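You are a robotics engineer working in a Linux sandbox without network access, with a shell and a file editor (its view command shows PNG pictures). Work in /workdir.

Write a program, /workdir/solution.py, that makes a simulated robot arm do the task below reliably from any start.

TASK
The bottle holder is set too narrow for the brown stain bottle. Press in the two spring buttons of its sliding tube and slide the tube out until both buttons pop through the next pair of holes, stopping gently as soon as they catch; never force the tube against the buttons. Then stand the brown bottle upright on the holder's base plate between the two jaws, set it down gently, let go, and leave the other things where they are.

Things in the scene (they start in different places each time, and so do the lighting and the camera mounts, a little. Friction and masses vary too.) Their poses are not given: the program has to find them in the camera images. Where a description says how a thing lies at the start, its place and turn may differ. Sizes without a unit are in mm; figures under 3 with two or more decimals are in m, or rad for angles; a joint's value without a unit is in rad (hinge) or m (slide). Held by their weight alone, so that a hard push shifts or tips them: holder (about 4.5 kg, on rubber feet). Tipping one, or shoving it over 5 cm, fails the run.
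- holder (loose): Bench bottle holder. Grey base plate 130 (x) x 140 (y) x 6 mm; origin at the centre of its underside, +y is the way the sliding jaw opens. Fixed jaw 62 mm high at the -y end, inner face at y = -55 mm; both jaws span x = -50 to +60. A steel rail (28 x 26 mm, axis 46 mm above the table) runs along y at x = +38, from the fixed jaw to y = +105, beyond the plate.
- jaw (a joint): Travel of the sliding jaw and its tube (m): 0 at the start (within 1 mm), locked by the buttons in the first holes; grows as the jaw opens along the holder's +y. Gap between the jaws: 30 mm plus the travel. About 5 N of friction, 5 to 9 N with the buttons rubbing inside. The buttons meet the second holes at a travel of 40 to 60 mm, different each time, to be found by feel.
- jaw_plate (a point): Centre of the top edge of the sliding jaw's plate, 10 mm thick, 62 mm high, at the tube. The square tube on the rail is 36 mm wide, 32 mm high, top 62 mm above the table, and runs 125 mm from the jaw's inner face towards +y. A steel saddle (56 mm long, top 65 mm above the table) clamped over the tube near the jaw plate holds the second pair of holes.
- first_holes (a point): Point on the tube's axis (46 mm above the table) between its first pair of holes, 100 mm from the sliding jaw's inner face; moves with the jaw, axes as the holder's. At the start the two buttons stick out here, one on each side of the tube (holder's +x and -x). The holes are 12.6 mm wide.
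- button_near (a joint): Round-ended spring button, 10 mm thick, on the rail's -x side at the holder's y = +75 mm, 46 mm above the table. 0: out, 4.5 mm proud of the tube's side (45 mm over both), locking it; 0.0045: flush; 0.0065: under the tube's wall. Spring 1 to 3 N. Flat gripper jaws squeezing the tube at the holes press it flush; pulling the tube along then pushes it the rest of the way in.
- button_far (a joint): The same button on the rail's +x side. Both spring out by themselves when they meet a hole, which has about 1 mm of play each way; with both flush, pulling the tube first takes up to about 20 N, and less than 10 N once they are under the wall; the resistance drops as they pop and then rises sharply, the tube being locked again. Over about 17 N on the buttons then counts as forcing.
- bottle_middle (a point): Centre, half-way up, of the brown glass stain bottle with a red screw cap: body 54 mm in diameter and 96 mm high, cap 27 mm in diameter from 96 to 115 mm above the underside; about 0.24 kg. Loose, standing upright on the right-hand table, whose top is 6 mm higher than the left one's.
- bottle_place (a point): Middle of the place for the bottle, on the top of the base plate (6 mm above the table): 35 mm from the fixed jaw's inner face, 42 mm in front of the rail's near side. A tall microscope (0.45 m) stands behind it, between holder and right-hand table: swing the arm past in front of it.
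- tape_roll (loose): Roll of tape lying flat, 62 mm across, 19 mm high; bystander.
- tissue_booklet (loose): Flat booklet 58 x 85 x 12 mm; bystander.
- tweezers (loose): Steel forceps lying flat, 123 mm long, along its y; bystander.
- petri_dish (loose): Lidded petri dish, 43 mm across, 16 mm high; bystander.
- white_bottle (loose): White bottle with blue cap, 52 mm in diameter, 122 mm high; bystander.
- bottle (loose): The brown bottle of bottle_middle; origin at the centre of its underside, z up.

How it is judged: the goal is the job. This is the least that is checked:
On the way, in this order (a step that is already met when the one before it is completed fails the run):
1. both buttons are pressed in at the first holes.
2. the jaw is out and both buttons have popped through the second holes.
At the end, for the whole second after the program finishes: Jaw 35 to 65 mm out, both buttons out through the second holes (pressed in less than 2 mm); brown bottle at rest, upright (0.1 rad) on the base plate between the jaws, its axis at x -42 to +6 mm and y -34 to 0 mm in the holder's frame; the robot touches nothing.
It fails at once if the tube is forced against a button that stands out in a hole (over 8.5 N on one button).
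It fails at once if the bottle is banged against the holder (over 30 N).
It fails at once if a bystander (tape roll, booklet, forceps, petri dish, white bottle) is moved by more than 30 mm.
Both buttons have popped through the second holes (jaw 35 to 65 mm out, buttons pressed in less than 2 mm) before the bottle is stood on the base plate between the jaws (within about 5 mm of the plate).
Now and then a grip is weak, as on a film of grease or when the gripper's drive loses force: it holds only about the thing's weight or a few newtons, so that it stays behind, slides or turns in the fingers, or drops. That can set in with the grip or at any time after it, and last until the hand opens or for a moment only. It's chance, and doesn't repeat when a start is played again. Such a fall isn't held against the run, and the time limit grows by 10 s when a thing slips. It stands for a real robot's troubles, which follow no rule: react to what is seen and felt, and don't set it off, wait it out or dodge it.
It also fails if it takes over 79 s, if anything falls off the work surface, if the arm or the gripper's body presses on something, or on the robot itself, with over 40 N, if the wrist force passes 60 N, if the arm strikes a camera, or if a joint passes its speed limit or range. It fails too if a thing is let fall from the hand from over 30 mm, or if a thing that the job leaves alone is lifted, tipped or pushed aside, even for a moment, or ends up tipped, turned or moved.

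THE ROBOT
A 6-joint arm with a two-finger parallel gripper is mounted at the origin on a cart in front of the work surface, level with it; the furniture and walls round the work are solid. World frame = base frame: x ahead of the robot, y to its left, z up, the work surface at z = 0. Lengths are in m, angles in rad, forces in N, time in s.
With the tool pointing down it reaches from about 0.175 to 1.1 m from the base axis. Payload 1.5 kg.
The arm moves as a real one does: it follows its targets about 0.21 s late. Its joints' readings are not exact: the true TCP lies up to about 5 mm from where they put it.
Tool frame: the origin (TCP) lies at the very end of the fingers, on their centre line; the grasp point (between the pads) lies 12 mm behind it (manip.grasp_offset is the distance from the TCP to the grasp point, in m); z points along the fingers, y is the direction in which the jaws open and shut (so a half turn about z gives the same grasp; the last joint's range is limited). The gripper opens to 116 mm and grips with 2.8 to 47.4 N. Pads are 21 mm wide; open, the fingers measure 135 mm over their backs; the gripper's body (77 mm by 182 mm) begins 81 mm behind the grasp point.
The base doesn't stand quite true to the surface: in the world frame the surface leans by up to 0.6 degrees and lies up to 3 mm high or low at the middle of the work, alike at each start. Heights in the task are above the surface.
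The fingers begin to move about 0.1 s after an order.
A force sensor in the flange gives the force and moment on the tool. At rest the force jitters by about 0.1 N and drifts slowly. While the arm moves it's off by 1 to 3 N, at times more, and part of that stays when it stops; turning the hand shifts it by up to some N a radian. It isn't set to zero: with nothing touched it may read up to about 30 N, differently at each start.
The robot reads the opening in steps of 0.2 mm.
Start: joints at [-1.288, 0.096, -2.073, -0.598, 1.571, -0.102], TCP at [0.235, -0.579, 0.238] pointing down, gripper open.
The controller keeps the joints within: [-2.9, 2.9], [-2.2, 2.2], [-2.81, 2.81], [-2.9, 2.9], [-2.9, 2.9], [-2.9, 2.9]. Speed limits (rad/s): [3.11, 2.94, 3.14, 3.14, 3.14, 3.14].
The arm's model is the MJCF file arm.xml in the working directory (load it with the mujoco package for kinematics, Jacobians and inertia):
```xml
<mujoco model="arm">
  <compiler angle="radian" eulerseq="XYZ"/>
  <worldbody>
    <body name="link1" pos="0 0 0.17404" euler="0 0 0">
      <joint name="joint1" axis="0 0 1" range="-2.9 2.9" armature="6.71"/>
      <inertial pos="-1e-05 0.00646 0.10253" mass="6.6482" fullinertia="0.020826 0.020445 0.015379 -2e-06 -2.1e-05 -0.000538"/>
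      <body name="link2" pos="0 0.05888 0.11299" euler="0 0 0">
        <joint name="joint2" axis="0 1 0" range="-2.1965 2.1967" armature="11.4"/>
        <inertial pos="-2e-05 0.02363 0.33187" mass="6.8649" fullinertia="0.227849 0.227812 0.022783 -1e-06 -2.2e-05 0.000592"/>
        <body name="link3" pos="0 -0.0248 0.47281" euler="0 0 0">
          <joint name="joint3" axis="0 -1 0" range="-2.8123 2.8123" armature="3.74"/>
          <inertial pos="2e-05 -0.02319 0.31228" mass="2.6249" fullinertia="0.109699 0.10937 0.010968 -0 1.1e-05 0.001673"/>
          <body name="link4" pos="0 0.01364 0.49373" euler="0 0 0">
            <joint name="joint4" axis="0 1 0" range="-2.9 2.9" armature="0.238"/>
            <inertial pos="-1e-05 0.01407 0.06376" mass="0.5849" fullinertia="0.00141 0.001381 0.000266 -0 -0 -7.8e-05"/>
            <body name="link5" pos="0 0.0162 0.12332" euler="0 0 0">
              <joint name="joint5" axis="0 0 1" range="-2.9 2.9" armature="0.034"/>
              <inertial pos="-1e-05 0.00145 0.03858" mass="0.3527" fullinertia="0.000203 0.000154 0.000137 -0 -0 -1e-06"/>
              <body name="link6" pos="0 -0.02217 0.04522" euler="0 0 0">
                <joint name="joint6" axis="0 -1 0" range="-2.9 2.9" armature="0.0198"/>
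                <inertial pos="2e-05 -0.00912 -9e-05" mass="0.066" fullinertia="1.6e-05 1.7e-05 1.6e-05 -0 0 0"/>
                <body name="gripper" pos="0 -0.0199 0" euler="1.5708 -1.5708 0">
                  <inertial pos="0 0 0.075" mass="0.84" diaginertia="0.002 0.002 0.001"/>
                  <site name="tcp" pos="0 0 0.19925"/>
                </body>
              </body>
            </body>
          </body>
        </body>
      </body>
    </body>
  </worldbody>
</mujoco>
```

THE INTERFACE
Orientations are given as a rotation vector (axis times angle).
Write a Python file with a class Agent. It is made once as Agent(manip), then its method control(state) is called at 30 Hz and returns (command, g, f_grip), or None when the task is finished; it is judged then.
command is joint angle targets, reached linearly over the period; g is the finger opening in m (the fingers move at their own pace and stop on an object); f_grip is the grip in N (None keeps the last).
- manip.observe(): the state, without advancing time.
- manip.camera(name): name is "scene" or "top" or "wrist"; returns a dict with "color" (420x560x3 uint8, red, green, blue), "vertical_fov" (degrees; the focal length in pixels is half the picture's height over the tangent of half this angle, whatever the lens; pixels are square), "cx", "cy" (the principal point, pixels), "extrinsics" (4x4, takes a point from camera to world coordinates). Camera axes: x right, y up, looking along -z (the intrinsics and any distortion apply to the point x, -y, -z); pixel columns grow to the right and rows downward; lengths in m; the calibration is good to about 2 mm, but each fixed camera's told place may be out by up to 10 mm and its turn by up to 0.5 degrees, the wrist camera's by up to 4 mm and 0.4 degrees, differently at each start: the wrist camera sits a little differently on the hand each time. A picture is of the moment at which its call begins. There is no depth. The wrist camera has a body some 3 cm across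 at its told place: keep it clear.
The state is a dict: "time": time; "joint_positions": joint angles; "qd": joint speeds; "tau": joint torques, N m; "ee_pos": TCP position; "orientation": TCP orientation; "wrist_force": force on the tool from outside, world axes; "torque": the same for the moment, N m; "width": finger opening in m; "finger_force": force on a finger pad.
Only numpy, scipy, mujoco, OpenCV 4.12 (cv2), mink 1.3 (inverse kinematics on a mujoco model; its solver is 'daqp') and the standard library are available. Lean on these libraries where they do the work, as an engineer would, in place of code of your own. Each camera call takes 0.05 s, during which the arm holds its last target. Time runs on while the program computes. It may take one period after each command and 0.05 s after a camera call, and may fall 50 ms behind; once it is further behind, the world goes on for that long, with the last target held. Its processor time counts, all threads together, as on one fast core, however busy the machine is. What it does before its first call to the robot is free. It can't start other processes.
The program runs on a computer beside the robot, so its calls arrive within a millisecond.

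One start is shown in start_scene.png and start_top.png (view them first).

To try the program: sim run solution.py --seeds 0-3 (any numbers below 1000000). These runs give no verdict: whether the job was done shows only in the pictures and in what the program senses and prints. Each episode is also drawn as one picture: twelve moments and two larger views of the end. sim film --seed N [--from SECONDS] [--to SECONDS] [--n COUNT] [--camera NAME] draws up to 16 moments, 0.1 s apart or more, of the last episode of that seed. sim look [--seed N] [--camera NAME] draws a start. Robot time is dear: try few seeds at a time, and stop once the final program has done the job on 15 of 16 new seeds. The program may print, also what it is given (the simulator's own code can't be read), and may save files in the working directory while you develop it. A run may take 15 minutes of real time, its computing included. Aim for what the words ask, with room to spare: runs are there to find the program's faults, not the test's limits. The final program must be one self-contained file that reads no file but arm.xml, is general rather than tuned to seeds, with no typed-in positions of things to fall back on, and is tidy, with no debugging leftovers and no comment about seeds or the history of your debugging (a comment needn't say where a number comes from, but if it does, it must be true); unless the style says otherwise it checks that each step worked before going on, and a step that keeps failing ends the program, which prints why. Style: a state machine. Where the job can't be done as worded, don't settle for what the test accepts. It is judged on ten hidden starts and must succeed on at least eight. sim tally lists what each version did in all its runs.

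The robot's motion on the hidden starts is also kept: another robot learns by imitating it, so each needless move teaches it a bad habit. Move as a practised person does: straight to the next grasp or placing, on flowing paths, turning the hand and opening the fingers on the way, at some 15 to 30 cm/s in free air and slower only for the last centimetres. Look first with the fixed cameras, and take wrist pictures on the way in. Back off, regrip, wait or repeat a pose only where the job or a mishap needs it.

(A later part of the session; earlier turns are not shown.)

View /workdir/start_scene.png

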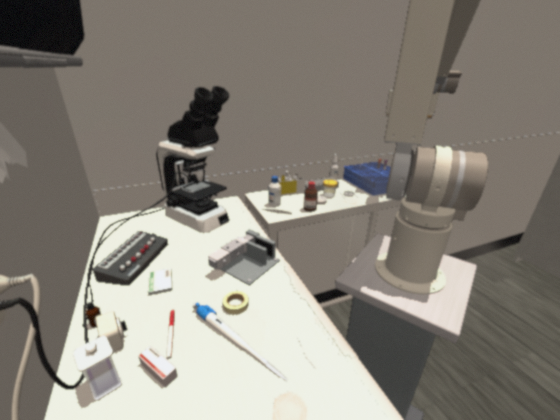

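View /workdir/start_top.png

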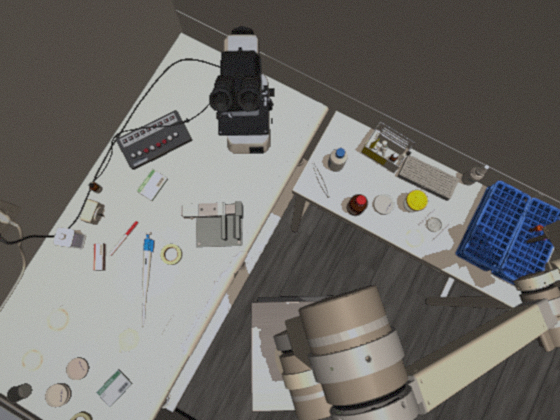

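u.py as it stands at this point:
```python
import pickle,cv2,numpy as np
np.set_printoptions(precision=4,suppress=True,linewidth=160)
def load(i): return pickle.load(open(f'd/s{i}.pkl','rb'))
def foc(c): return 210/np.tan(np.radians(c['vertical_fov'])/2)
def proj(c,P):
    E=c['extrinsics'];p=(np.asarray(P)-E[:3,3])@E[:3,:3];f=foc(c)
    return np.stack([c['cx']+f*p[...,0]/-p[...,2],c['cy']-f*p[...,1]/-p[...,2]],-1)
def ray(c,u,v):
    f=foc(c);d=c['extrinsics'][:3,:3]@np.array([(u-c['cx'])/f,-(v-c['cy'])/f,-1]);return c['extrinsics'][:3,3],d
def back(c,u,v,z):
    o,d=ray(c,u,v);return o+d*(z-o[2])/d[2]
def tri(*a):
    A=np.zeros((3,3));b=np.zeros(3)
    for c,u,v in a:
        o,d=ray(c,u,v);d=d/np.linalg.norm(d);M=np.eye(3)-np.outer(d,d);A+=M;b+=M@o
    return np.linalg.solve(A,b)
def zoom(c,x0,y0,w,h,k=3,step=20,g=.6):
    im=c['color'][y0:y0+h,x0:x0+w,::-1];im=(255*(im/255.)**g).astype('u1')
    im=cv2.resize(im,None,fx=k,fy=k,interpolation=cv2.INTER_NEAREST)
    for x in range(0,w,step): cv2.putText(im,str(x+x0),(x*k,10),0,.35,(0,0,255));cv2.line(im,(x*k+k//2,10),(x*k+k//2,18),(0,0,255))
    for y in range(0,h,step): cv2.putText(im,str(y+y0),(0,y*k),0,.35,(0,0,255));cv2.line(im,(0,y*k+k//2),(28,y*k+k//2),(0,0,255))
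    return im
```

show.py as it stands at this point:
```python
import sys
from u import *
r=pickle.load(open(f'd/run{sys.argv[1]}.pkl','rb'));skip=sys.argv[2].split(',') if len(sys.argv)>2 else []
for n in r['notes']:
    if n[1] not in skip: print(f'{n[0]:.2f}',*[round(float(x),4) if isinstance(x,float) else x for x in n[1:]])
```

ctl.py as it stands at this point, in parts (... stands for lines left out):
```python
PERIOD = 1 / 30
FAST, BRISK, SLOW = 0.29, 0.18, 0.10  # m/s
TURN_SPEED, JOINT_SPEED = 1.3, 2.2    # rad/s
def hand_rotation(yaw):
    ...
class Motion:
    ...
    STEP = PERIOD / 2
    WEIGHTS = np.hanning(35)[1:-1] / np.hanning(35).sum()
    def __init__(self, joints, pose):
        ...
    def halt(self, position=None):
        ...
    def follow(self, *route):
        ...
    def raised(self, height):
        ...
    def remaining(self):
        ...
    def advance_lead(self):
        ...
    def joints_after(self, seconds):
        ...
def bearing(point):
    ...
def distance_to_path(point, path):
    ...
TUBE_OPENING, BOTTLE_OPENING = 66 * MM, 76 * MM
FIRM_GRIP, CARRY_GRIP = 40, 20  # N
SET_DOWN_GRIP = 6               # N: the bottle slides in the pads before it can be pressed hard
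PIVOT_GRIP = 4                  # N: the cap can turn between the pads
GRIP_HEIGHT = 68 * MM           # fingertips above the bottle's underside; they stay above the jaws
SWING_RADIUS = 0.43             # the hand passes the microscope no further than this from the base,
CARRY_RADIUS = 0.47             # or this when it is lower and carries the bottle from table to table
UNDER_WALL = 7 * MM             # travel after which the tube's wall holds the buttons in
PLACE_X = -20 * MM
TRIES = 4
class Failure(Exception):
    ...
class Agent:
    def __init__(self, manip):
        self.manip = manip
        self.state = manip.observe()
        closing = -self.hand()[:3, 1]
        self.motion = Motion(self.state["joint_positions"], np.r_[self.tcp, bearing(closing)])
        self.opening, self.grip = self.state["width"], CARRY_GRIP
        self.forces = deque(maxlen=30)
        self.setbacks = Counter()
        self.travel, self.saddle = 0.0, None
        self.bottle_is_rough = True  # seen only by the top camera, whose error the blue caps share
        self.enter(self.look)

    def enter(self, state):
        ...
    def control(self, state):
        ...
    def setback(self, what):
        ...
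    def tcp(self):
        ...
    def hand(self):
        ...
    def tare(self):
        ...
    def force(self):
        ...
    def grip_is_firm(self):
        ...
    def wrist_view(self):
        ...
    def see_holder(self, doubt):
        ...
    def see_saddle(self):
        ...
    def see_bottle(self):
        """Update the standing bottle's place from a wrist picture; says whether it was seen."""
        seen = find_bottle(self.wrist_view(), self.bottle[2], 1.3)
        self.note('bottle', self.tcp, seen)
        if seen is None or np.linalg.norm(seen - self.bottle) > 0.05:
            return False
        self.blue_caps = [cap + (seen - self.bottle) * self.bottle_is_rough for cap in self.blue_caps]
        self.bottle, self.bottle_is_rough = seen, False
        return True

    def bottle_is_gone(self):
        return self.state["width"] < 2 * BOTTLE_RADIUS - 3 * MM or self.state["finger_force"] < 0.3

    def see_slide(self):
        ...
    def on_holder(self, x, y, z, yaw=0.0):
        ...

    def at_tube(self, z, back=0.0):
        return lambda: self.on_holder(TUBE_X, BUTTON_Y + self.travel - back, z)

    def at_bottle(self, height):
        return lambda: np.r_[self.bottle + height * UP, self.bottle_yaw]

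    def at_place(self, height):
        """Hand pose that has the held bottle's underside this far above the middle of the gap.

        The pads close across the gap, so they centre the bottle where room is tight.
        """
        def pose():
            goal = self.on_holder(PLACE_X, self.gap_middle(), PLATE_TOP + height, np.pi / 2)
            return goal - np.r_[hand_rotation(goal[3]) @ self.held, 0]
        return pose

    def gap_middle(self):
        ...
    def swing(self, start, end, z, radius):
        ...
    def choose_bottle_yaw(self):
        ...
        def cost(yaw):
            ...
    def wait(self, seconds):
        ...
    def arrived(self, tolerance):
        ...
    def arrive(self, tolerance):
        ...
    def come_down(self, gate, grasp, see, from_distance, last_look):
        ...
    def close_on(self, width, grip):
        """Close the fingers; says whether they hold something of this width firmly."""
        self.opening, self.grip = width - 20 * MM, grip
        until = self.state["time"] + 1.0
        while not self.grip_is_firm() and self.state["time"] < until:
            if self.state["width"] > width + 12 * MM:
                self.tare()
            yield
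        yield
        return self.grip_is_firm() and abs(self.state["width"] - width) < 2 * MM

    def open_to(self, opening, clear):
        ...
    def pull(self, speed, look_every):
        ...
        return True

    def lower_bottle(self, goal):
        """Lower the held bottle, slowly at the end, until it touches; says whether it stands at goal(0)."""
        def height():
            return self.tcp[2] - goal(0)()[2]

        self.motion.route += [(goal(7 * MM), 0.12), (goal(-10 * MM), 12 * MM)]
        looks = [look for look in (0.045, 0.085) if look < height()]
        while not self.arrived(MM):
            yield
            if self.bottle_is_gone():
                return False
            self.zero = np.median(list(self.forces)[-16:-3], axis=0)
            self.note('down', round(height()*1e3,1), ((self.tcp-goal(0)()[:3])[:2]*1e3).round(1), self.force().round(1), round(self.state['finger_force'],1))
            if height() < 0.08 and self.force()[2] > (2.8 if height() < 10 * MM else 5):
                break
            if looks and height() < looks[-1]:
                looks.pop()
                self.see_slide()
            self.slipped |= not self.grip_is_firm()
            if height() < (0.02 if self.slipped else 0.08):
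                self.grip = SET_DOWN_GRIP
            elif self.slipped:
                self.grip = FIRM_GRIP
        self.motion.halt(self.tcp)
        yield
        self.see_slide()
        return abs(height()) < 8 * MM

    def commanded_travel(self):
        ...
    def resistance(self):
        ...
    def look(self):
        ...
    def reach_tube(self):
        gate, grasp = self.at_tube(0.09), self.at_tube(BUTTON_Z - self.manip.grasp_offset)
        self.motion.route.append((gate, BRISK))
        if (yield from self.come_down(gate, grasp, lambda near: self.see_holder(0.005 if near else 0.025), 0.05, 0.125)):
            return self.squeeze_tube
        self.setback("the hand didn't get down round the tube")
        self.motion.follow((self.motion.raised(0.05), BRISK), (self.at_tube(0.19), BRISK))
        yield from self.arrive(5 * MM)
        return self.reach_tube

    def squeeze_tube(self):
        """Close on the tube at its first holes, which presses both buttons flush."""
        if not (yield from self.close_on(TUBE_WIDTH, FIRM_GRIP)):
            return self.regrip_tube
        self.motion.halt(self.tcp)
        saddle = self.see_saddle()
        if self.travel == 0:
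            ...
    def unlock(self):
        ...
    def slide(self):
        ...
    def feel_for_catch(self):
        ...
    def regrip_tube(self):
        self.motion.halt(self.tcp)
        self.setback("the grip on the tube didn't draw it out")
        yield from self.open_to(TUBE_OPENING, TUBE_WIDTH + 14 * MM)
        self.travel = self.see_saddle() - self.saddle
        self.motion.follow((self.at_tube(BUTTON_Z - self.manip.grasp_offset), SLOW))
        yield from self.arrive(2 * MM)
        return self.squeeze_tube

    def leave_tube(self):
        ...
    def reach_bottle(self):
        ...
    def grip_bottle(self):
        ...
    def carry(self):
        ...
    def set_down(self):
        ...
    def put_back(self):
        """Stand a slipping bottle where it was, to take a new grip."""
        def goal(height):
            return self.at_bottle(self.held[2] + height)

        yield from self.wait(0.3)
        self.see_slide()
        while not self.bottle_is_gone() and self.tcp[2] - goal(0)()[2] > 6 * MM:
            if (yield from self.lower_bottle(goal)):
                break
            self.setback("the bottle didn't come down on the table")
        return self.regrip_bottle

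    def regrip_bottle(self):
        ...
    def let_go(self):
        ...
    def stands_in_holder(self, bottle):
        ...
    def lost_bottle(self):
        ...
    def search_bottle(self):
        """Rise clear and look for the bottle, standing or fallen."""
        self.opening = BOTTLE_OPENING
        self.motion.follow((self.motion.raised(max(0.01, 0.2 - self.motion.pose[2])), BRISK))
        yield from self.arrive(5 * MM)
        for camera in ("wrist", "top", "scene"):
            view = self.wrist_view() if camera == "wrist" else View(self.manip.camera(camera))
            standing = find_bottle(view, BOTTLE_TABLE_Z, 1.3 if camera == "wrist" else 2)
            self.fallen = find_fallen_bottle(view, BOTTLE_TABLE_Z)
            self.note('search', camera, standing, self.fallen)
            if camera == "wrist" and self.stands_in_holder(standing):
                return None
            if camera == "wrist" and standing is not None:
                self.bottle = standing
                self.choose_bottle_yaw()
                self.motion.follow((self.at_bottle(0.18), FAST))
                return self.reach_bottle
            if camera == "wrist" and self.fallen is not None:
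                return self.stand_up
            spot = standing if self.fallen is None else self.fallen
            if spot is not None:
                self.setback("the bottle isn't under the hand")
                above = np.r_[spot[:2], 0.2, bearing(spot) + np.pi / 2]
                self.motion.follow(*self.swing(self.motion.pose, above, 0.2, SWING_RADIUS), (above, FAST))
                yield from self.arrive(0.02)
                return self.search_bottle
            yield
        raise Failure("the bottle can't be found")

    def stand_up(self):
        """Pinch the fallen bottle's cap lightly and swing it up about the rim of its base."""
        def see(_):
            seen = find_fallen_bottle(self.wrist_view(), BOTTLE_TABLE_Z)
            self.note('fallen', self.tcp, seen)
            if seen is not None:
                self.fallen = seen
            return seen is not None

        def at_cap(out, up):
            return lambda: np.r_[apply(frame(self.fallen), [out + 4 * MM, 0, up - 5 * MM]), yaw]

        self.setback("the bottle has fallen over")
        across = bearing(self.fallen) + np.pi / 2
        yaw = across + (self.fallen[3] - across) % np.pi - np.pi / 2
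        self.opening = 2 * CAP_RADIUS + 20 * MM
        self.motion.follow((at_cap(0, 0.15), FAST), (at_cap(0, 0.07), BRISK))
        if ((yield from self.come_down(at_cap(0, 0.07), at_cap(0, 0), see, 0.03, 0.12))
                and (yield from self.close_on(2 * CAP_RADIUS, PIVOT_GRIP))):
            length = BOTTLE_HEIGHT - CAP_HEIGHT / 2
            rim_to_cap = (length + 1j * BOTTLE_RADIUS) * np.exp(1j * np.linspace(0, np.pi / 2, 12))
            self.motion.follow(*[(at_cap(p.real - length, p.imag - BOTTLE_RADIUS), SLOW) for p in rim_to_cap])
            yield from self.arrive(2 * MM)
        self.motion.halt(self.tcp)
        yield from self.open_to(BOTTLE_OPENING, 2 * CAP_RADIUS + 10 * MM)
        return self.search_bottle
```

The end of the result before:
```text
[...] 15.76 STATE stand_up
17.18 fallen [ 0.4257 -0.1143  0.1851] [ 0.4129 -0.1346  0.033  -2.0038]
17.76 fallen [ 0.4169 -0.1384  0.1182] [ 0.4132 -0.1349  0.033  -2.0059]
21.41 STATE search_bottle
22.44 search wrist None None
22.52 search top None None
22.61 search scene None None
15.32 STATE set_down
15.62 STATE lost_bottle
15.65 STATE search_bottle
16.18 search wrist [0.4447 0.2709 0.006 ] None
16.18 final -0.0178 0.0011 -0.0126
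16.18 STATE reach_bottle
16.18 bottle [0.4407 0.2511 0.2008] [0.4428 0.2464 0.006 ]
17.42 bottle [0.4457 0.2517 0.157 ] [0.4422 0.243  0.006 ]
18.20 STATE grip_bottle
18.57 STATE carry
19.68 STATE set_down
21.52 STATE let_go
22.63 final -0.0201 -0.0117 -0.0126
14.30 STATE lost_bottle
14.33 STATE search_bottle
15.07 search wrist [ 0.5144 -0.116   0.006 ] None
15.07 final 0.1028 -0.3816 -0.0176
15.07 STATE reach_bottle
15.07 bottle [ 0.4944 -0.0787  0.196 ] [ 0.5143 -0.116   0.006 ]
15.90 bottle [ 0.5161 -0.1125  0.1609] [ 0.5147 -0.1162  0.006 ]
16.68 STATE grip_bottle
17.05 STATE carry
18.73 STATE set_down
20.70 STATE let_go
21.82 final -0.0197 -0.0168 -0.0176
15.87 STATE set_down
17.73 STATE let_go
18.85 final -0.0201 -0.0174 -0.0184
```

```bash
cd /workdir; sim film --seed 4 --from 18 --to 22.5 --n 12 --camera wrist; sim film --seed 0 --from 15.6 --to 15.95 --n 4 --camera wrist; sim film --seed 5 --from 15.5 --to 18.5 --n 9 --camera wrist; python - <<'E'
from u import *
r=pickle.load(open('d/run4.pkl','rb'))
for st,p,o,g,c in r['log'][::3]:
    if 18.3<st['time']<21.6: print(f"{st['time']:.2f}",st['ee_pos'],((st['ee_pos']-p[:3])*1e3).round(1),st['wrist_force'].round(1),round(st['width'],4),round(st['finger_force'],1))
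E
```

View /workdir/pics/part_3_4.png

View /workdir/pics/part_4_0.png

```text
picture: /workdir/pics/part_3_4.png
picture: /workdir/pics/part_4_0.png
picture: /workdir/pics/part_5_5.png
18.31 [ 0.4175 -0.1387  0.0549] [ 6.  -0.2 23.4] [ 1.2  0.2 -2.8] 0.0475 0.0
18.41 [ 0.4174 -0.1386  0.0456] [ 5.8 -0.1 16.9] [ 0.1  0.2 -0.6] 0.0475 0.0
18.51 [ 0.417  -0.1384  0.0382] [ 5.4  0.1 10.2] [ 2.1  0.1 -1.7] 0.0475 0.0
18.61 [ 0.4148 -0.138   0.0327] [3.3 0.5 4.7] [ 0.8  0.6 -1.8] 0.0475 0.0
18.71 [ 0.4131 -0.1381  0.0299] [1.5 0.5 1.9] [ 1.1  1.1 -1.9] 0.0475 0.0
18.81 [ 0.4125 -0.1384  0.0292] [0.9 0.1 1.2] [ 1.   1.  -1.5] 0.0395 0.0
18.91 [ 0.4123 -0.1387  0.0289] [ 0.8 -0.2  0.9] [ 1.5  1.  -0. ] 0.0277 4.1
19.01 [ 0.4124 -0.1388  0.0289] [ 0.8 -0.3  0.7] [1.4 1.7 1.2] 0.0277 3.9
19.11 [ 0.4124 -0.1389  0.0288] [ 0.6 -0.8 -0.8] [1.  1.4 2.3] 0.0277 3.9
19.21 [ 0.4123 -0.1389  0.0288] [-0.1 -2.2 -4.9] [1.3 1.4 2.6] 0.0277 3.9
19.31 [ 0.4122 -0.1388  0.0289] [ -1.3  -4.6 -11.9] [ 2.3  0.6 -1.3] 0.0277 4.0
19.41 [ 0.4103 -0.1378  0.0305] [ -4.9  -7.2 -19. ] [ 0.6  0.6 -3.2] 0.0277 4.0
19.51 [ 0.4111 -0.1362  0.0372] [ -6.2 -10.  -21.1] [ 0.5  0.5 -3.4] 0.0277 4.0
19.61 [ 0.413  -0.1326  0.046 ] [ -6.7 -11.5 -20.3] [ 1.   0.7 -2.6] 0.0274 4.0
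19.71 [ 0.4145 -0.1278  0.0546] [ -7.9 -12.5 -19.5] [ 0.9  0.4 -3.4] 0.0274 4.0
19.81 [ 0.4153 -0.1222  0.0619] [-10.  -13.3 -19.1] [ 0.6  1.6 -2.6] 0.0274 4.0
19.91 [ 0.4162 -0.1159  0.0686] [-12.3 -14.  -18.8] [ 0.9  0.  -3.3] 0.0274 4.0
20.01 [ 0.4204 -0.11    0.0763] [-11.6 -15.5 -16.7] [ 2.1 -0.3 -3.6] 0.0274 4.0
20.11 [ 0.4258 -0.1038  0.084 ] [ -9.9 -17.1 -13.8] [ 1.5  1.5 -3.2] 0.0274 4.0
20.21 [ 0.4304 -0.0967  0.0906] [ -9.1 -18.3 -11.3] [ 1.3  0.8 -1.4] 0.0274 4.0
20.31 [ 0.4344 -0.089   0.0959] [ -9.1 -19.1  -9.2] [ 1.5  0.  -2.1] 0.0274 4.0
20.41 [ 0.4384 -0.0809  0.1002] [ -9.2 -19.8  -7.1] [ 1.9  0.2 -1.6] 0.0274 4.0
20.51 [ 0.4424 -0.0725  0.1037] [ -9.3 -20.3  -5. ] [ 0.6  0.1 -1.2] 0.0274 4.0
20.61 [ 0.4466 -0.0638  0.1064] [ -9.3 -20.7  -2.9] [ 0.4  0.2 -0.9] 0.0274 4.0
20.71 [ 0.4509 -0.055   0.1085] [ -9.1 -20.8  -0.3] [-0.1 -0.8 -0.3] 0.0274 4.0
20.81 [ 0.4557 -0.0463  0.111 ] [ -7.9 -19.8   3.1] [-0.4 -1.3  1.6] 0.0274 4.0
20.91 [ 0.4608 -0.0377  0.1121] [ -5.3 -16.6   5.1] [-0.4 -0.8  6.4] 0.0274 4.0
21.01 [ 0.4647 -0.0298  0.1115] [ -2.5 -11.    4.9] [-0.2  0.5  5.6] 0.0274 4.1
21.11 [ 0.4674 -0.0238  0.1107] [ 0.  -5.4  4.2] [-0.8  1.9 13.1] 0.0274 8.4
21.21 [ 0.4693 -0.0203  0.1105] [ 0.5  0.9 -0. ] [ 0.3  1.6 12.1] 0.0274 8.9
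21.31 [ 0.4698 -0.0193  0.1104] [ 1.1  1.9 -0.1] [ 1.1  0.7 -0.9] 0.0288 0.4
21.41 [ 0.4686 -0.0191  0.1096] [-0.1  2.1 -1. ] [ 1.4  1.1 -1.8] 0.0395 0.0
21.51 [ 0.468  -0.019   0.1091] [-0.7  2.3 -2.1] [ 0.9  1.6 -1.6] 0.0522 0.0
```

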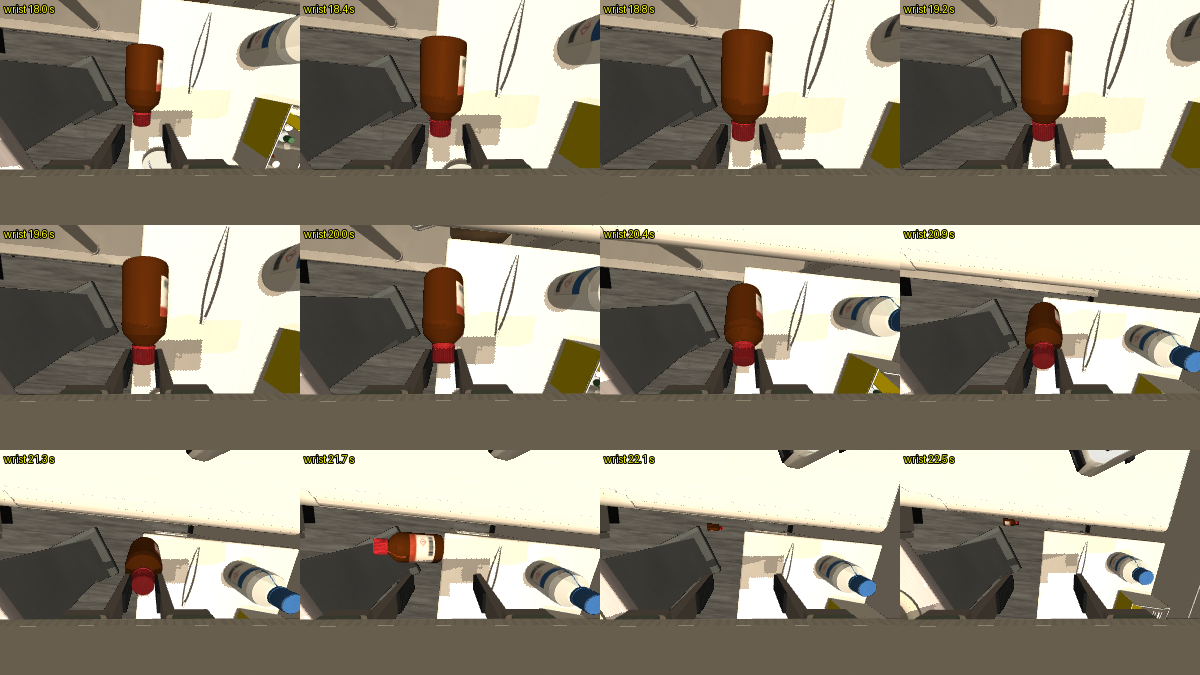

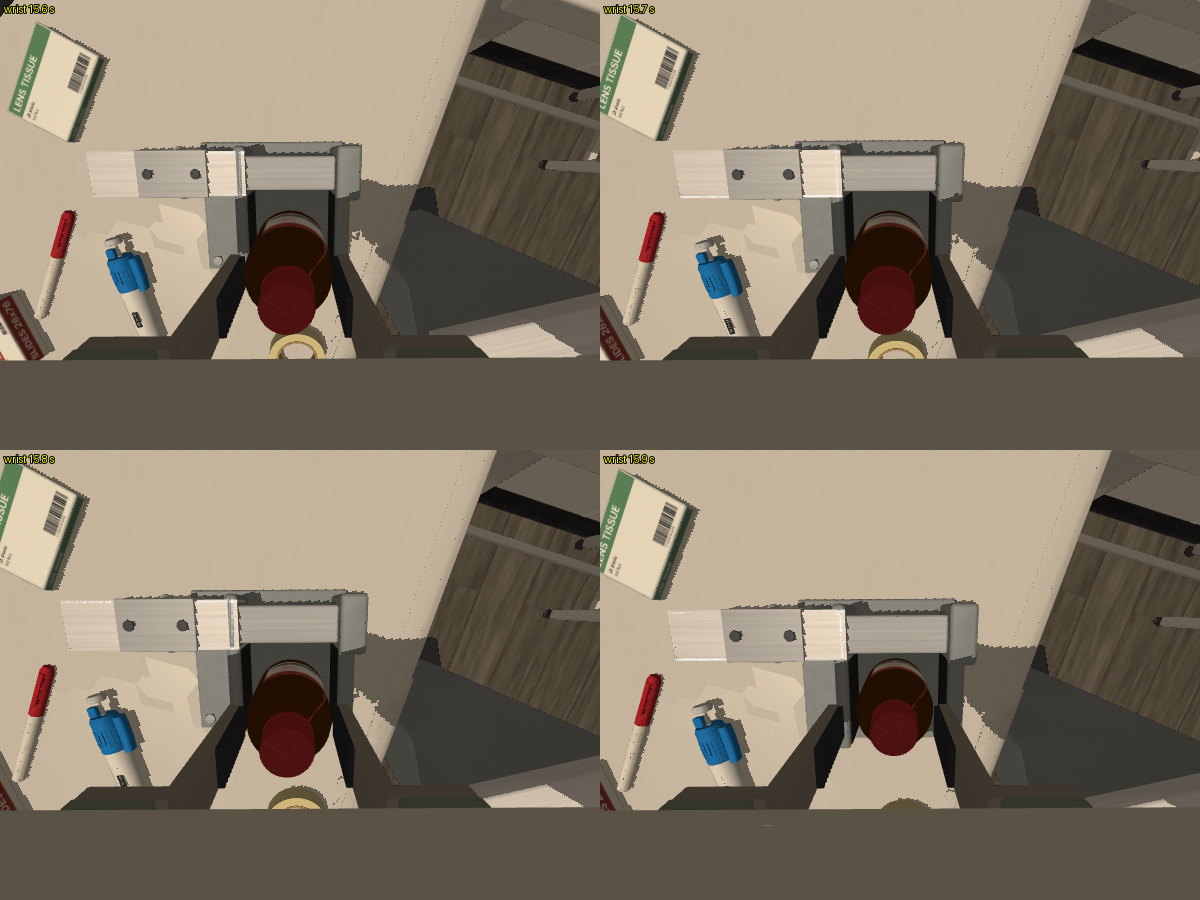

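```bash
cd /workdir; python - <<'E'
s=open('ctl.py').read()
def rep(a,b):
    global s
    assert s.count(a)==1,(s.count(a),a); s=s.replace(a,b)
rep('''        return self.state["width"] < 2 * BOTTLE_RADIUS - 3 * MM or''','''        return self.state["width"] < self.opening + MM or''')
rep('''            yield
        yield
        return self.grip_is_firm()''','''            yield
        self.opening = width - 3 * MM  # should the thing slip out, the fingers won't close in above it
        yield
        return self.grip_is_firm()''')
rep('''            yield from self.arrive(2 * MM)
        self.motion.halt(self.tcp)
        yield from self.open_to(BOTTLE_OPENING, 2 * CAP''','''            yield from self.arrive(5 * MM)
            self.grip = CARRY_GRIP
            yield from self.wait(0.2)
            self.held, self.slipped = bottle_in_hand(self.wrist_view()), False
            self.note('held', self.held)
            if self.held is not None and self.grip_is_firm():
                self.bottle, self.bottle_yaw = apply(self.hand(), self.held), yaw
                return self.carry
        self.motion.halt(self.tcp)
        yield from self.open_to(BOTTLE_OPENING, 2 * CAP''')
rep("swing it up about the rim of its base.","swing it up about the rim of its base, to carry it on.")
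open('ctl.py','w').write(s)
E
cat > cfg.py <<'E'
INJECT = {4: (lambda s: s.sname == 'carry' and s.tcp[1] > -.15, 'drop', .25),
          1: (lambda s: s.sname == 'carry' and s.tcp[1] > .08, 'drop', .25),
          8: (lambda s: s.sname == 'carry' and s.tcp[2] > .085, 'drive', 9),
          0: (lambda s: s.sname == 'set_down' and s.tcp[2] < .14, 'drop', .2)}
E
sh goi.sh 4,1,8,0 | grep -v drawn; for i in 4 1 8 0; do echo == $i; python show.py $i pull,down,saddle | awk '$1>13.5'; done
```

```text
seed 4: stopped at 23.87 s: the force at the wrist passed 60 N (23.87 s, 0.06 s of it while the program computed)
  peaks (forces smoothed over 0.04 s; joint_speed as a share of its limit): {'wrist_N': 66.72, 'joint_speed': 0.6}
  printed:
    inject drop 14.84 [ 0.479 -0.144  0.147]
    15.1 s: the bottle fell out of the hand
    15.8 s: the bottle has fallen over
seed 1: ran (29.66 s, 0.06 s of it while the program computed)
  peaks (forces smoothed over 0.04 s; joint_speed as a share of its limit): {'wrist_N': 15.55, 'joint_speed': 0.48}
  printed:
    inject drop 17.52 [0.465 0.086 0.172]
    17.7 s: the bottle fell out of the hand
    18.3 s: the bottle has fallen over
    id 40468
seed 8: ran (23.03 s)
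  peaks (forces smoothed over 0.04 s; joint_speed as a share of its limit): {'wrist_N': 15.4, 'joint_speed': 0.35}
  printed:
    inject drive 14.38 [ 0.454 -0.202  0.091]
    14.4 s: the bottle is slipping
    id 16102
seed 0: ran (18.33 s)
  peaks (forces smoothed over 0.04 s; joint_speed as a share of its limit): {'wrist_N': 58.5, 'joint_speed': 0.46}
  printed:
    inject drop 15.65 [0.331 0.289 0.136]
    id 92507
4 run
== 4
13.69 held [0.001  0.0003 0.0691]
13.69 STATE carry
14.18 held [0.002  0.0004 0.0693]
14.39 held [0.0019 0.0004 0.0693]
14.84 held [0.0018 0.0004 0.0671]
15.06 STATE lost_bottle
15.09 STATE search_bottle
15.76 search wrist None [ 0.4123 -0.1358  0.033  -1.9843]
15.76 STATE stand_up
17.18 fallen [ 0.4257 -0.1143  0.1851] [ 0.4129 -0.1346  0.033  -2.0038]
17.76 fallen [ 0.4169 -0.1384  0.1182] [ 0.4132 -0.1349  0.033  -2.0059]
21.41 STATE search_bottle
22.44 search wrist None None
22.52 search top None None
22.61 search scene None None
== 1
13.76 bottle [ 0.4522 -0.1429  0.183 ] [ 0.4816 -0.2552  0.006 ]
14.24 bottle [ 0.4701 -0.2379  0.1591] [ 0.4813 -0.2526  0.006 ]
15.09 STATE grip_bottle
15.46 held [0.0014 0.0004 0.0682]
15.46 STATE carry
15.94 held [0.0024 0.0005 0.0686]
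16.16 held [0.0021 0.0004 0.069 ]
16.61 held [0.0018 0.0004 0.0673]
17.02 held [0.0018 0.0004 0.0674]
17.44 held [0.0022 0.0004 0.0676]
17.73 STATE lost_bottle
17.76 STATE search_bottle
18.32 search wrist None [ 0.4483  0.1222  0.033  -1.7378]
18.32 STATE stand_up
19.57 fallen [0.455  0.1459 0.1871] [ 0.4484  0.123   0.033  -1.748 ]
20.16 fallen [0.4523 0.1227 0.1195] [ 0.4484  0.1228  0.033  -1.7505]
23.77 held [-0.008  -0.0008  0.1024]
23.77 STATE carry
24.26 held [-0.007   0.0011  0.1029]
24.48 held [-0.007   0.0012  0.1029]
25.29 STATE set_down
25.93 held [-0.0075  0.0004  0.1028]
26.24 held [-0.0077  0.0003  0.1036]
26.89 held [-0.0077  0.0004  0.1029]
26.89 STATE let_go
28.21 final -0.0156 -0.0176 -0.0132
== 8
13.78 held [0.0011 0.0005 0.0672]
13.78 STATE carry
14.27 held [0.0024 0.0006 0.0666]
14.42 STATE put_back
14.72 held [0.0014 0.0005 0.0661]
15.83 held [0.001  0.0004 0.0673]
15.83 STATE regrip_bottle
16.12 bottle [ 0.4588 -0.205   0.0748] [ 0.4581 -0.2049  0.006 ]
16.20 STATE grip_bottle
16.57 held [0.0025 0.0005 0.066 ]
16.57 STATE carry
17.05 held [0.0032 0.0005 0.0658]
17.23 held [0.0027 0.0005 0.0653]
17.72 held [0.0018 0.0004 0.0648]
18.13 held [0.0015 0.0006 0.0652]
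18.55 held [0.0016 0.0006 0.0661]
18.63 STATE set_down
19.27 held [0.0018 0.0006 0.0666]
19.62 held [0.0017 0.0006 0.0664]
20.47 held [0.0019 0.0006 0.0666]
20.47 STATE let_go
21.58 final -0.0204 -0.0127 -0.0132
== 0
13.55 held [0.0024 0.0005 0.0663]
14.00 held [0.0015 0.0004 0.0662]
14.42 held [0.0013 0.0004 0.0664]
14.77 STATE set_down
15.33 held [0.0015 0.     0.0674]
15.72 held [0.0009 0.0005 0.0675]
15.90 held [-0.0002  0.0042  0.0954]
15.90 STATE let_go
16.88 final -0.0141 -0.0185 -0.0184
```

```bash
cd /workdir; sim film --seed 4 --from 21 --to 23.87 --n 12 --camera scene; python - <<'E'
from u import *
r=pickle.load(open('d/run0.pkl','rb'))
for st,p,o,g,c in r['log']:
    if 15.6<st['time']<16.3: print(f"{st['time']:.2f}",st['ee_pos'],((st['ee_pos']-p[:3])*1e3).round(1),st['wrist_force'].round(1),round(st['width'],4),round(st['finger_force'],1))
r=pickle.load(open('d/run1.pkl','rb'))
print([(n[2],n[4][2]) for n in r['notes'] if n[1]=='down'][-8:])
cv2.imwrite('d/a.png',np.hstack([p['color'][:,:,::-1] for p in [r['pics'][i] for i in(-9,-4,-3)]]))
E
```

View /workdir/pics/part_6_4.png

View /workdir/d/a.png

```text
picture: /workdir/pics/part_6_4.png
15.62 [0.3313 0.2895 0.136 ] [ 3.4 -1.4 31.3] [-2.   2.7 -9.4] 0.054 6.0
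15.65 [0.3311 0.2894 0.1315] [ 3.2 -1.5 30.6] [ -3.6   1.6 -11.1] 0.0535 6
15.68 [0.3309 0.2892 0.1271] [ 2.9 -1.6 29.6] [ -3.2   3.1 -10.7] 0.0535 6
15.72 [0.3307 0.2892 0.1228] [ 2.8 -1.7 32.3] [ -3.9   3.1 -10. ] 0.0535 6
15.80 [0.3308 0.2892 0.1129] [ 2.9 -1.6 24.5] [-4.2  3.4 -8.4] 0.0535 6
15.83 [0.3308 0.2893 0.1094] [ 2.9 -1.6 22.7] [-4.4  3.  -7.8] 0.0535 6
15.87 [0.3316 0.2894 0.1068] [ 0. -0.  0.] [-13.    0.5  31. ] 0.056 20.8
15.90 [0.3347 0.2912 0.1065] [ 3.1  1.8 -0.3] [-14.4  -2.4  53.2] 0.056 30.4
15.98 [0.3351 0.2915 0.1019] [ 3.5  2.1 -4.9] [-4.6  3.4 -9.5] 0.0555 0.0
16.02 [0.333  0.2902 0.1003] [ 1.4  0.8 -6.6] [-5.1 -2.9 -1.7] 0.0537 6.3
16.05 [0.3322 0.2898 0.1003] [ 0.6  0.4 -6.8] [-4.2  2.1 -7.3] 0.0537 6.0
16.08 [0.3316 0.2894 0.1009] [-0.   0.  -6.7] [-3.3  3.4 -8.1] 0.0551 0.0
16.12 [0.3311 0.2891 0.1017] [-0.5 -0.3 -6.7] [-4.5  2.9 -8.4] 0.0582 0.0
16.15 [0.3308 0.2889 0.1027] [-0.8 -0.5 -7. ] [-4.2  2.8 -9. ] 0.0618 0.0
16.18 [0.3307 0.2888 0.1037] [-0.9 -0.6 -8. ] [-3.8  2.5 -8.1] 0.0658 0.0
16.22 [0.3305 0.2887 0.1045] [-1.1 -0.7 -9.9] [-4.4  2.8 -7.9] 0.07 0.0
16.25 [0.3302 0.2887 0.1052] [ -1.4  -0.7 -12.6] [-4.2  2.5 -7.6] 0.0729 0.0
16.28 [0.3298 0.2885 0.1057] [ -1.8  -0.9 -16. ] [-4.7  3.  -8.5] 0.0745 0.0
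[(np.float64(8.3), np.float64(-0.2)), (np.float64(7.1), np.float64(0.8)), (np.float64(6.2), np.float64(1.1)), (np.float64(5.5), np.float64(0.6)), (np.float64(5.0), np.float64(0.8)), (np.float64(4.7), np.float64(0.9)), (np.float64(4.3), np.float64(2.8)), (np.float64(4.2), np.float64(4.1))]
```

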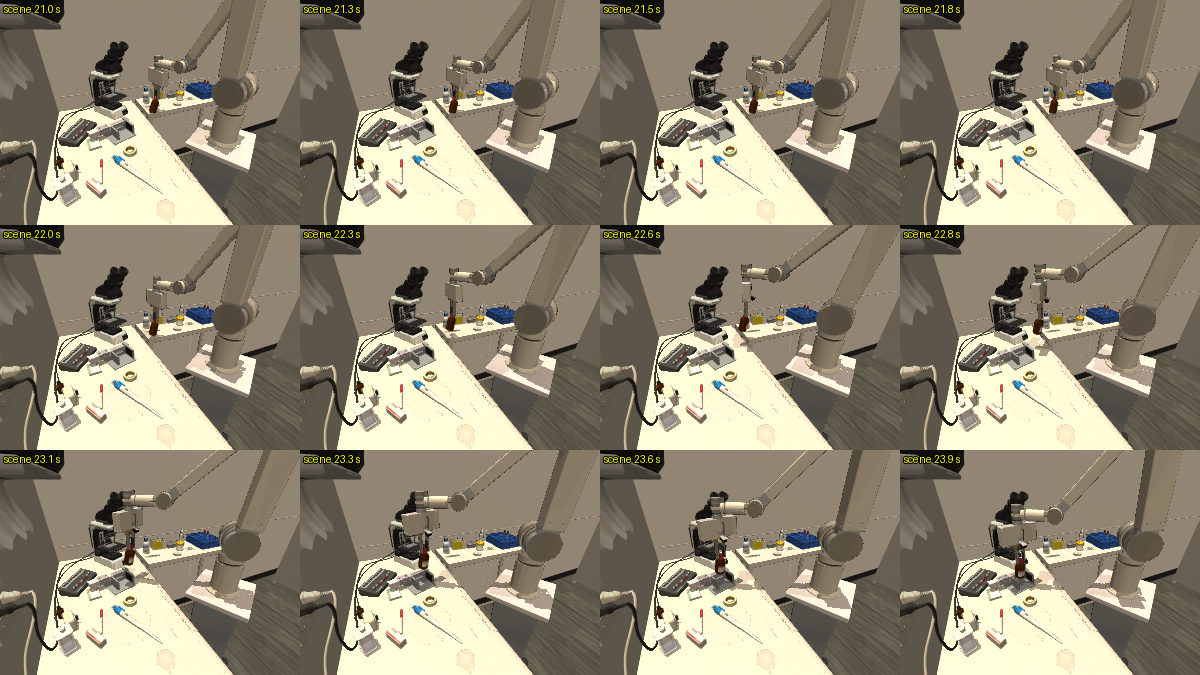

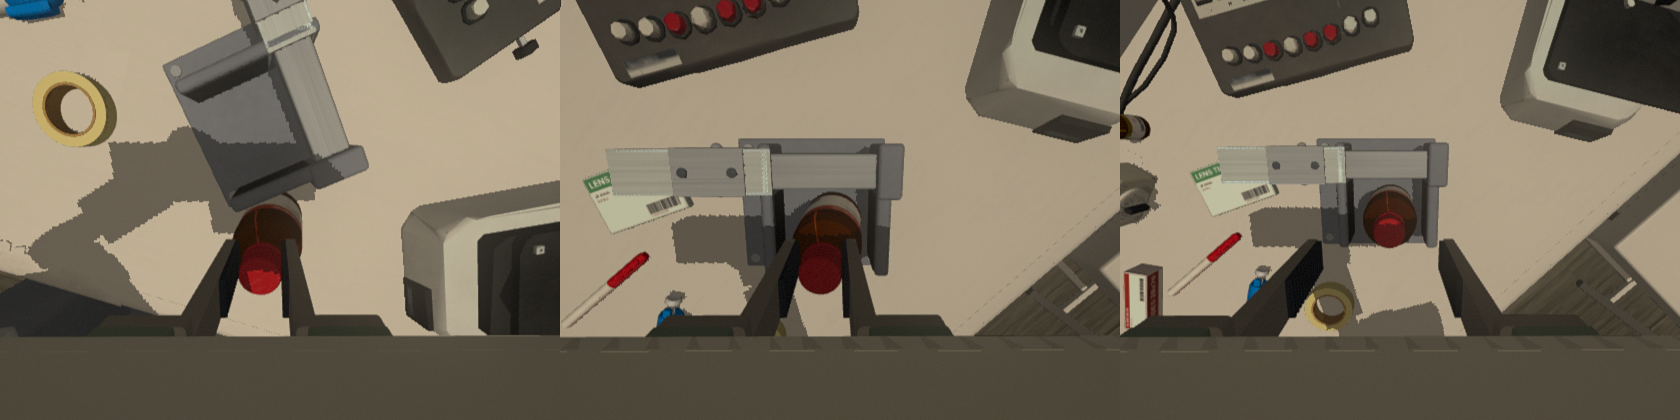

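```bash
cd /workdir; python - <<'E'
s=open('ctl.py').read()
def rep(a,b):
    global s
    assert s.count(a)==1,(s.count(a),a); s=s.replace(a,b)
rep('''                self.bottle, self.bottle_yaw = apply(self.hand(), self.held), yaw
                return self.carry
''','''                return self.bring_home
''')
rep("swing it up about the rim of its base, to carry it on.","swing it up about the rim of its base.")
s+='''
    def bring_home(self):
        """Hanging by its cap the bottle isn't upright enough for the holder: stand it where it first stood."""
        self.bottle = self.home
        self.choose_bottle_yaw()
        clear = self.motion.raised(WHITE_BOTTLE_HEIGHT + 0.03)
        over = np.r_[self.bottle[:2], clear[2], self.bottle_yaw]
        self.motion.follow((clear, BRISK), *self.swing(clear, over, clear[2], SWING_RADIUS), (over, BRISK))
        while self.motion.route:
            yield
            if self.bottle_is_gone():
                return self.lost_bottle
        yield from self.lower_bottle(self.at_table)
        yield from self.open_to(BOTTLE_OPENING, 2 * BOTTLE_RADIUS)
        return self.search_bottle
'''
rep('''        def goal(height):
            return self.at_bottle(self.held[2] + height)

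''','')
rep("self.tcp[2] - goal(0)()[2] > 6 * MM:\n            if (yield from self.lower_bottle(goal)):","self.tcp[2] - self.at_table(0)()[2] > 6 * MM:\n            if (yield from self.lower_bottle(self.at_table)):")
rep('''    def at_place(self''','''    def at_table(self, height):
        """Hand pose that has the held bottle's underside this far above where it stood."""
        return lambda: self.at_bottle(self.held[2] + height)()

    def at_place(self''')
rep('''        self.blue_caps = [cap + (seen - self.bottle) * self.bottle_is_rough for cap in self.blue_caps]
        self.bottle, self.bottle_is_rough = seen, False
''','''        if self.home is None:  # the blue caps share the top camera's error, now known
            self.home, self.blue_caps = seen, [cap + seen - self.bottle for cap in self.blue_caps]
        self.bottle = seen
''')
rep("        self.bottle_is_rough = True  # seen only by the top camera, whose error the blue caps share\n","        self.home = None\n")
rep("(goal(7 * MM), 0.12)","(goal(7 * MM), SLOW)")
open('ctl.py','w').write(s)
E
cat > cfg.py <<'E'
INJECT = {4: (lambda s: s.sname == 'carry' and s.tcp[1] > -.15, 'drop', .25),
          1: (lambda s: s.sname == 'carry' and s.tcp[1] > .08, 'drop', .25)}
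E
sh goi.sh 4,1 | grep -v drawn; for i in 4 1; do echo == $i; python show.py $i pull,down,saddle | awk '$1>20'; done
```

```text
seed 4: ran (35.89 s, 0.06 s of it while the program computed)
  peaks (forces smoothed over 0.04 s; joint_speed as a share of its limit): {'wrist_N': 16.18, 'joint_speed': 0.5}
  printed:
    inject drop 14.84 [ 0.479 -0.144  0.147]
    15.1 s: the bottle fell out of the hand
    15.8 s: the bottle has fallen over
    id 70350
seed 1: ran (44.63 s, 0.07 s of it while the program computed)
  peaks (forces smoothed over 0.04 s; joint_speed as a share of its limit): {'wrist_N': 28.86, 'joint_speed': 0.4}
  printed:
    inject drop 17.47 [0.465 0.086 0.172]
    17.7 s: the bottle fell out of the hand
    18.5 s: the bottle isn't under the hand
    19.9 s: the bottle has fallen over
    23.9 s: the bottle has fallen over
    id 40468
2 run
== 4
21.38 held [ 0.0049 -0.0006  0.0944]
21.38 STATE bring_home
24.66 held [0.0044 0.0002 0.0961]
25.07 held [0.0046 0.0002 0.0957]
25.52 held [0.004  0.0002 0.0957]
25.94 STATE search_bottle
26.98 search wrist [ 0.5089 -0.2371  0.006 ] None
26.98 final 0.1431 -0.5397 -0.0129
26.98 STATE reach_bottle
26.98 bottle [ 0.4835 -0.2301  0.1928] [ 0.5088 -0.2372  0.006 ]
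27.74 bottle [ 0.507  -0.2403  0.1603] [ 0.5085 -0.2376  0.006 ]
28.52 STATE grip_bottle
28.89 held [0.0012 0.0003 0.0689]
28.89 STATE carry
29.38 held [0.002  0.0004 0.0694]
29.59 held [0.0021 0.0003 0.069 ]
30.04 held [0.0016 0.0003 0.0674]
30.46 held [0.0018 0.0005 0.0671]
30.88 held [0.0018 0.0004 0.0683]
31.16 STATE set_down
31.76 held [0.002  0.0002 0.0683]
32.21 held [0.0018 0.0005 0.0682]
33.33 held [0.0017 0.0005 0.0683]
33.33 STATE let_go
34.44 final -0.0193 -0.0121 -0.0129
== 1
21.38 fallen [0.4171 0.1337 0.1154] [ 0.4137  0.1351  0.033  -2.1133]
22.43 STATE search_bottle
23.93 search wrist None [ 0.4219  0.1361  0.033  -1.8529]
23.93 STATE stand_up
23.93 fallen [0.4099 0.1313 0.1922] [ 0.4219  0.1363  0.033  -1.8496]
25.03 fallen [0.426  0.1331 0.1175] [ 0.4224  0.1354  0.033  -1.8419]
28.62 held [-0.0072 -0.0016  0.1038]
28.62 STATE bring_home
33.03 held [-0.0059 -0.0004  0.1034]
33.42 held [-0.0054 -0.0003  0.1029]
34.37 held [-0.0057 -0.0004  0.1025]
34.78 STATE search_bottle
35.82 search wrist [ 0.4786 -0.248   0.006 ] None
35.82 final -0.149 -0.5773 -0.0132
35.82 STATE reach_bottle
35.82 bottle [ 0.4807 -0.2546  0.194 ] [ 0.4785 -0.2479  0.006 ]
36.58 bottle [ 0.4794 -0.2523  0.1565] [ 0.4788 -0.2483  0.006 ]
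37.33 STATE grip_bottle
37.70 held [0.0009 0.0003 0.0684]
37.70 STATE carry
38.18 held [0.002  0.0004 0.0684]
38.40 held [0.0018 0.0004 0.0686]
38.85 held [0.0014 0.0004 0.0671]
39.27 held [0.0015 0.0004 0.067 ]
39.68 held [0.0017 0.0004 0.0672]
40.07 STATE set_down
40.67 held [0.0017 0.0002 0.068 ]
41.12 held [0.0011 0.0004 0.0681]
42.10 held [0.0011 0.0004 0.068 ]
42.10 STATE let_go
43.18 final -0.0199 -0.0126 -0.0132
```

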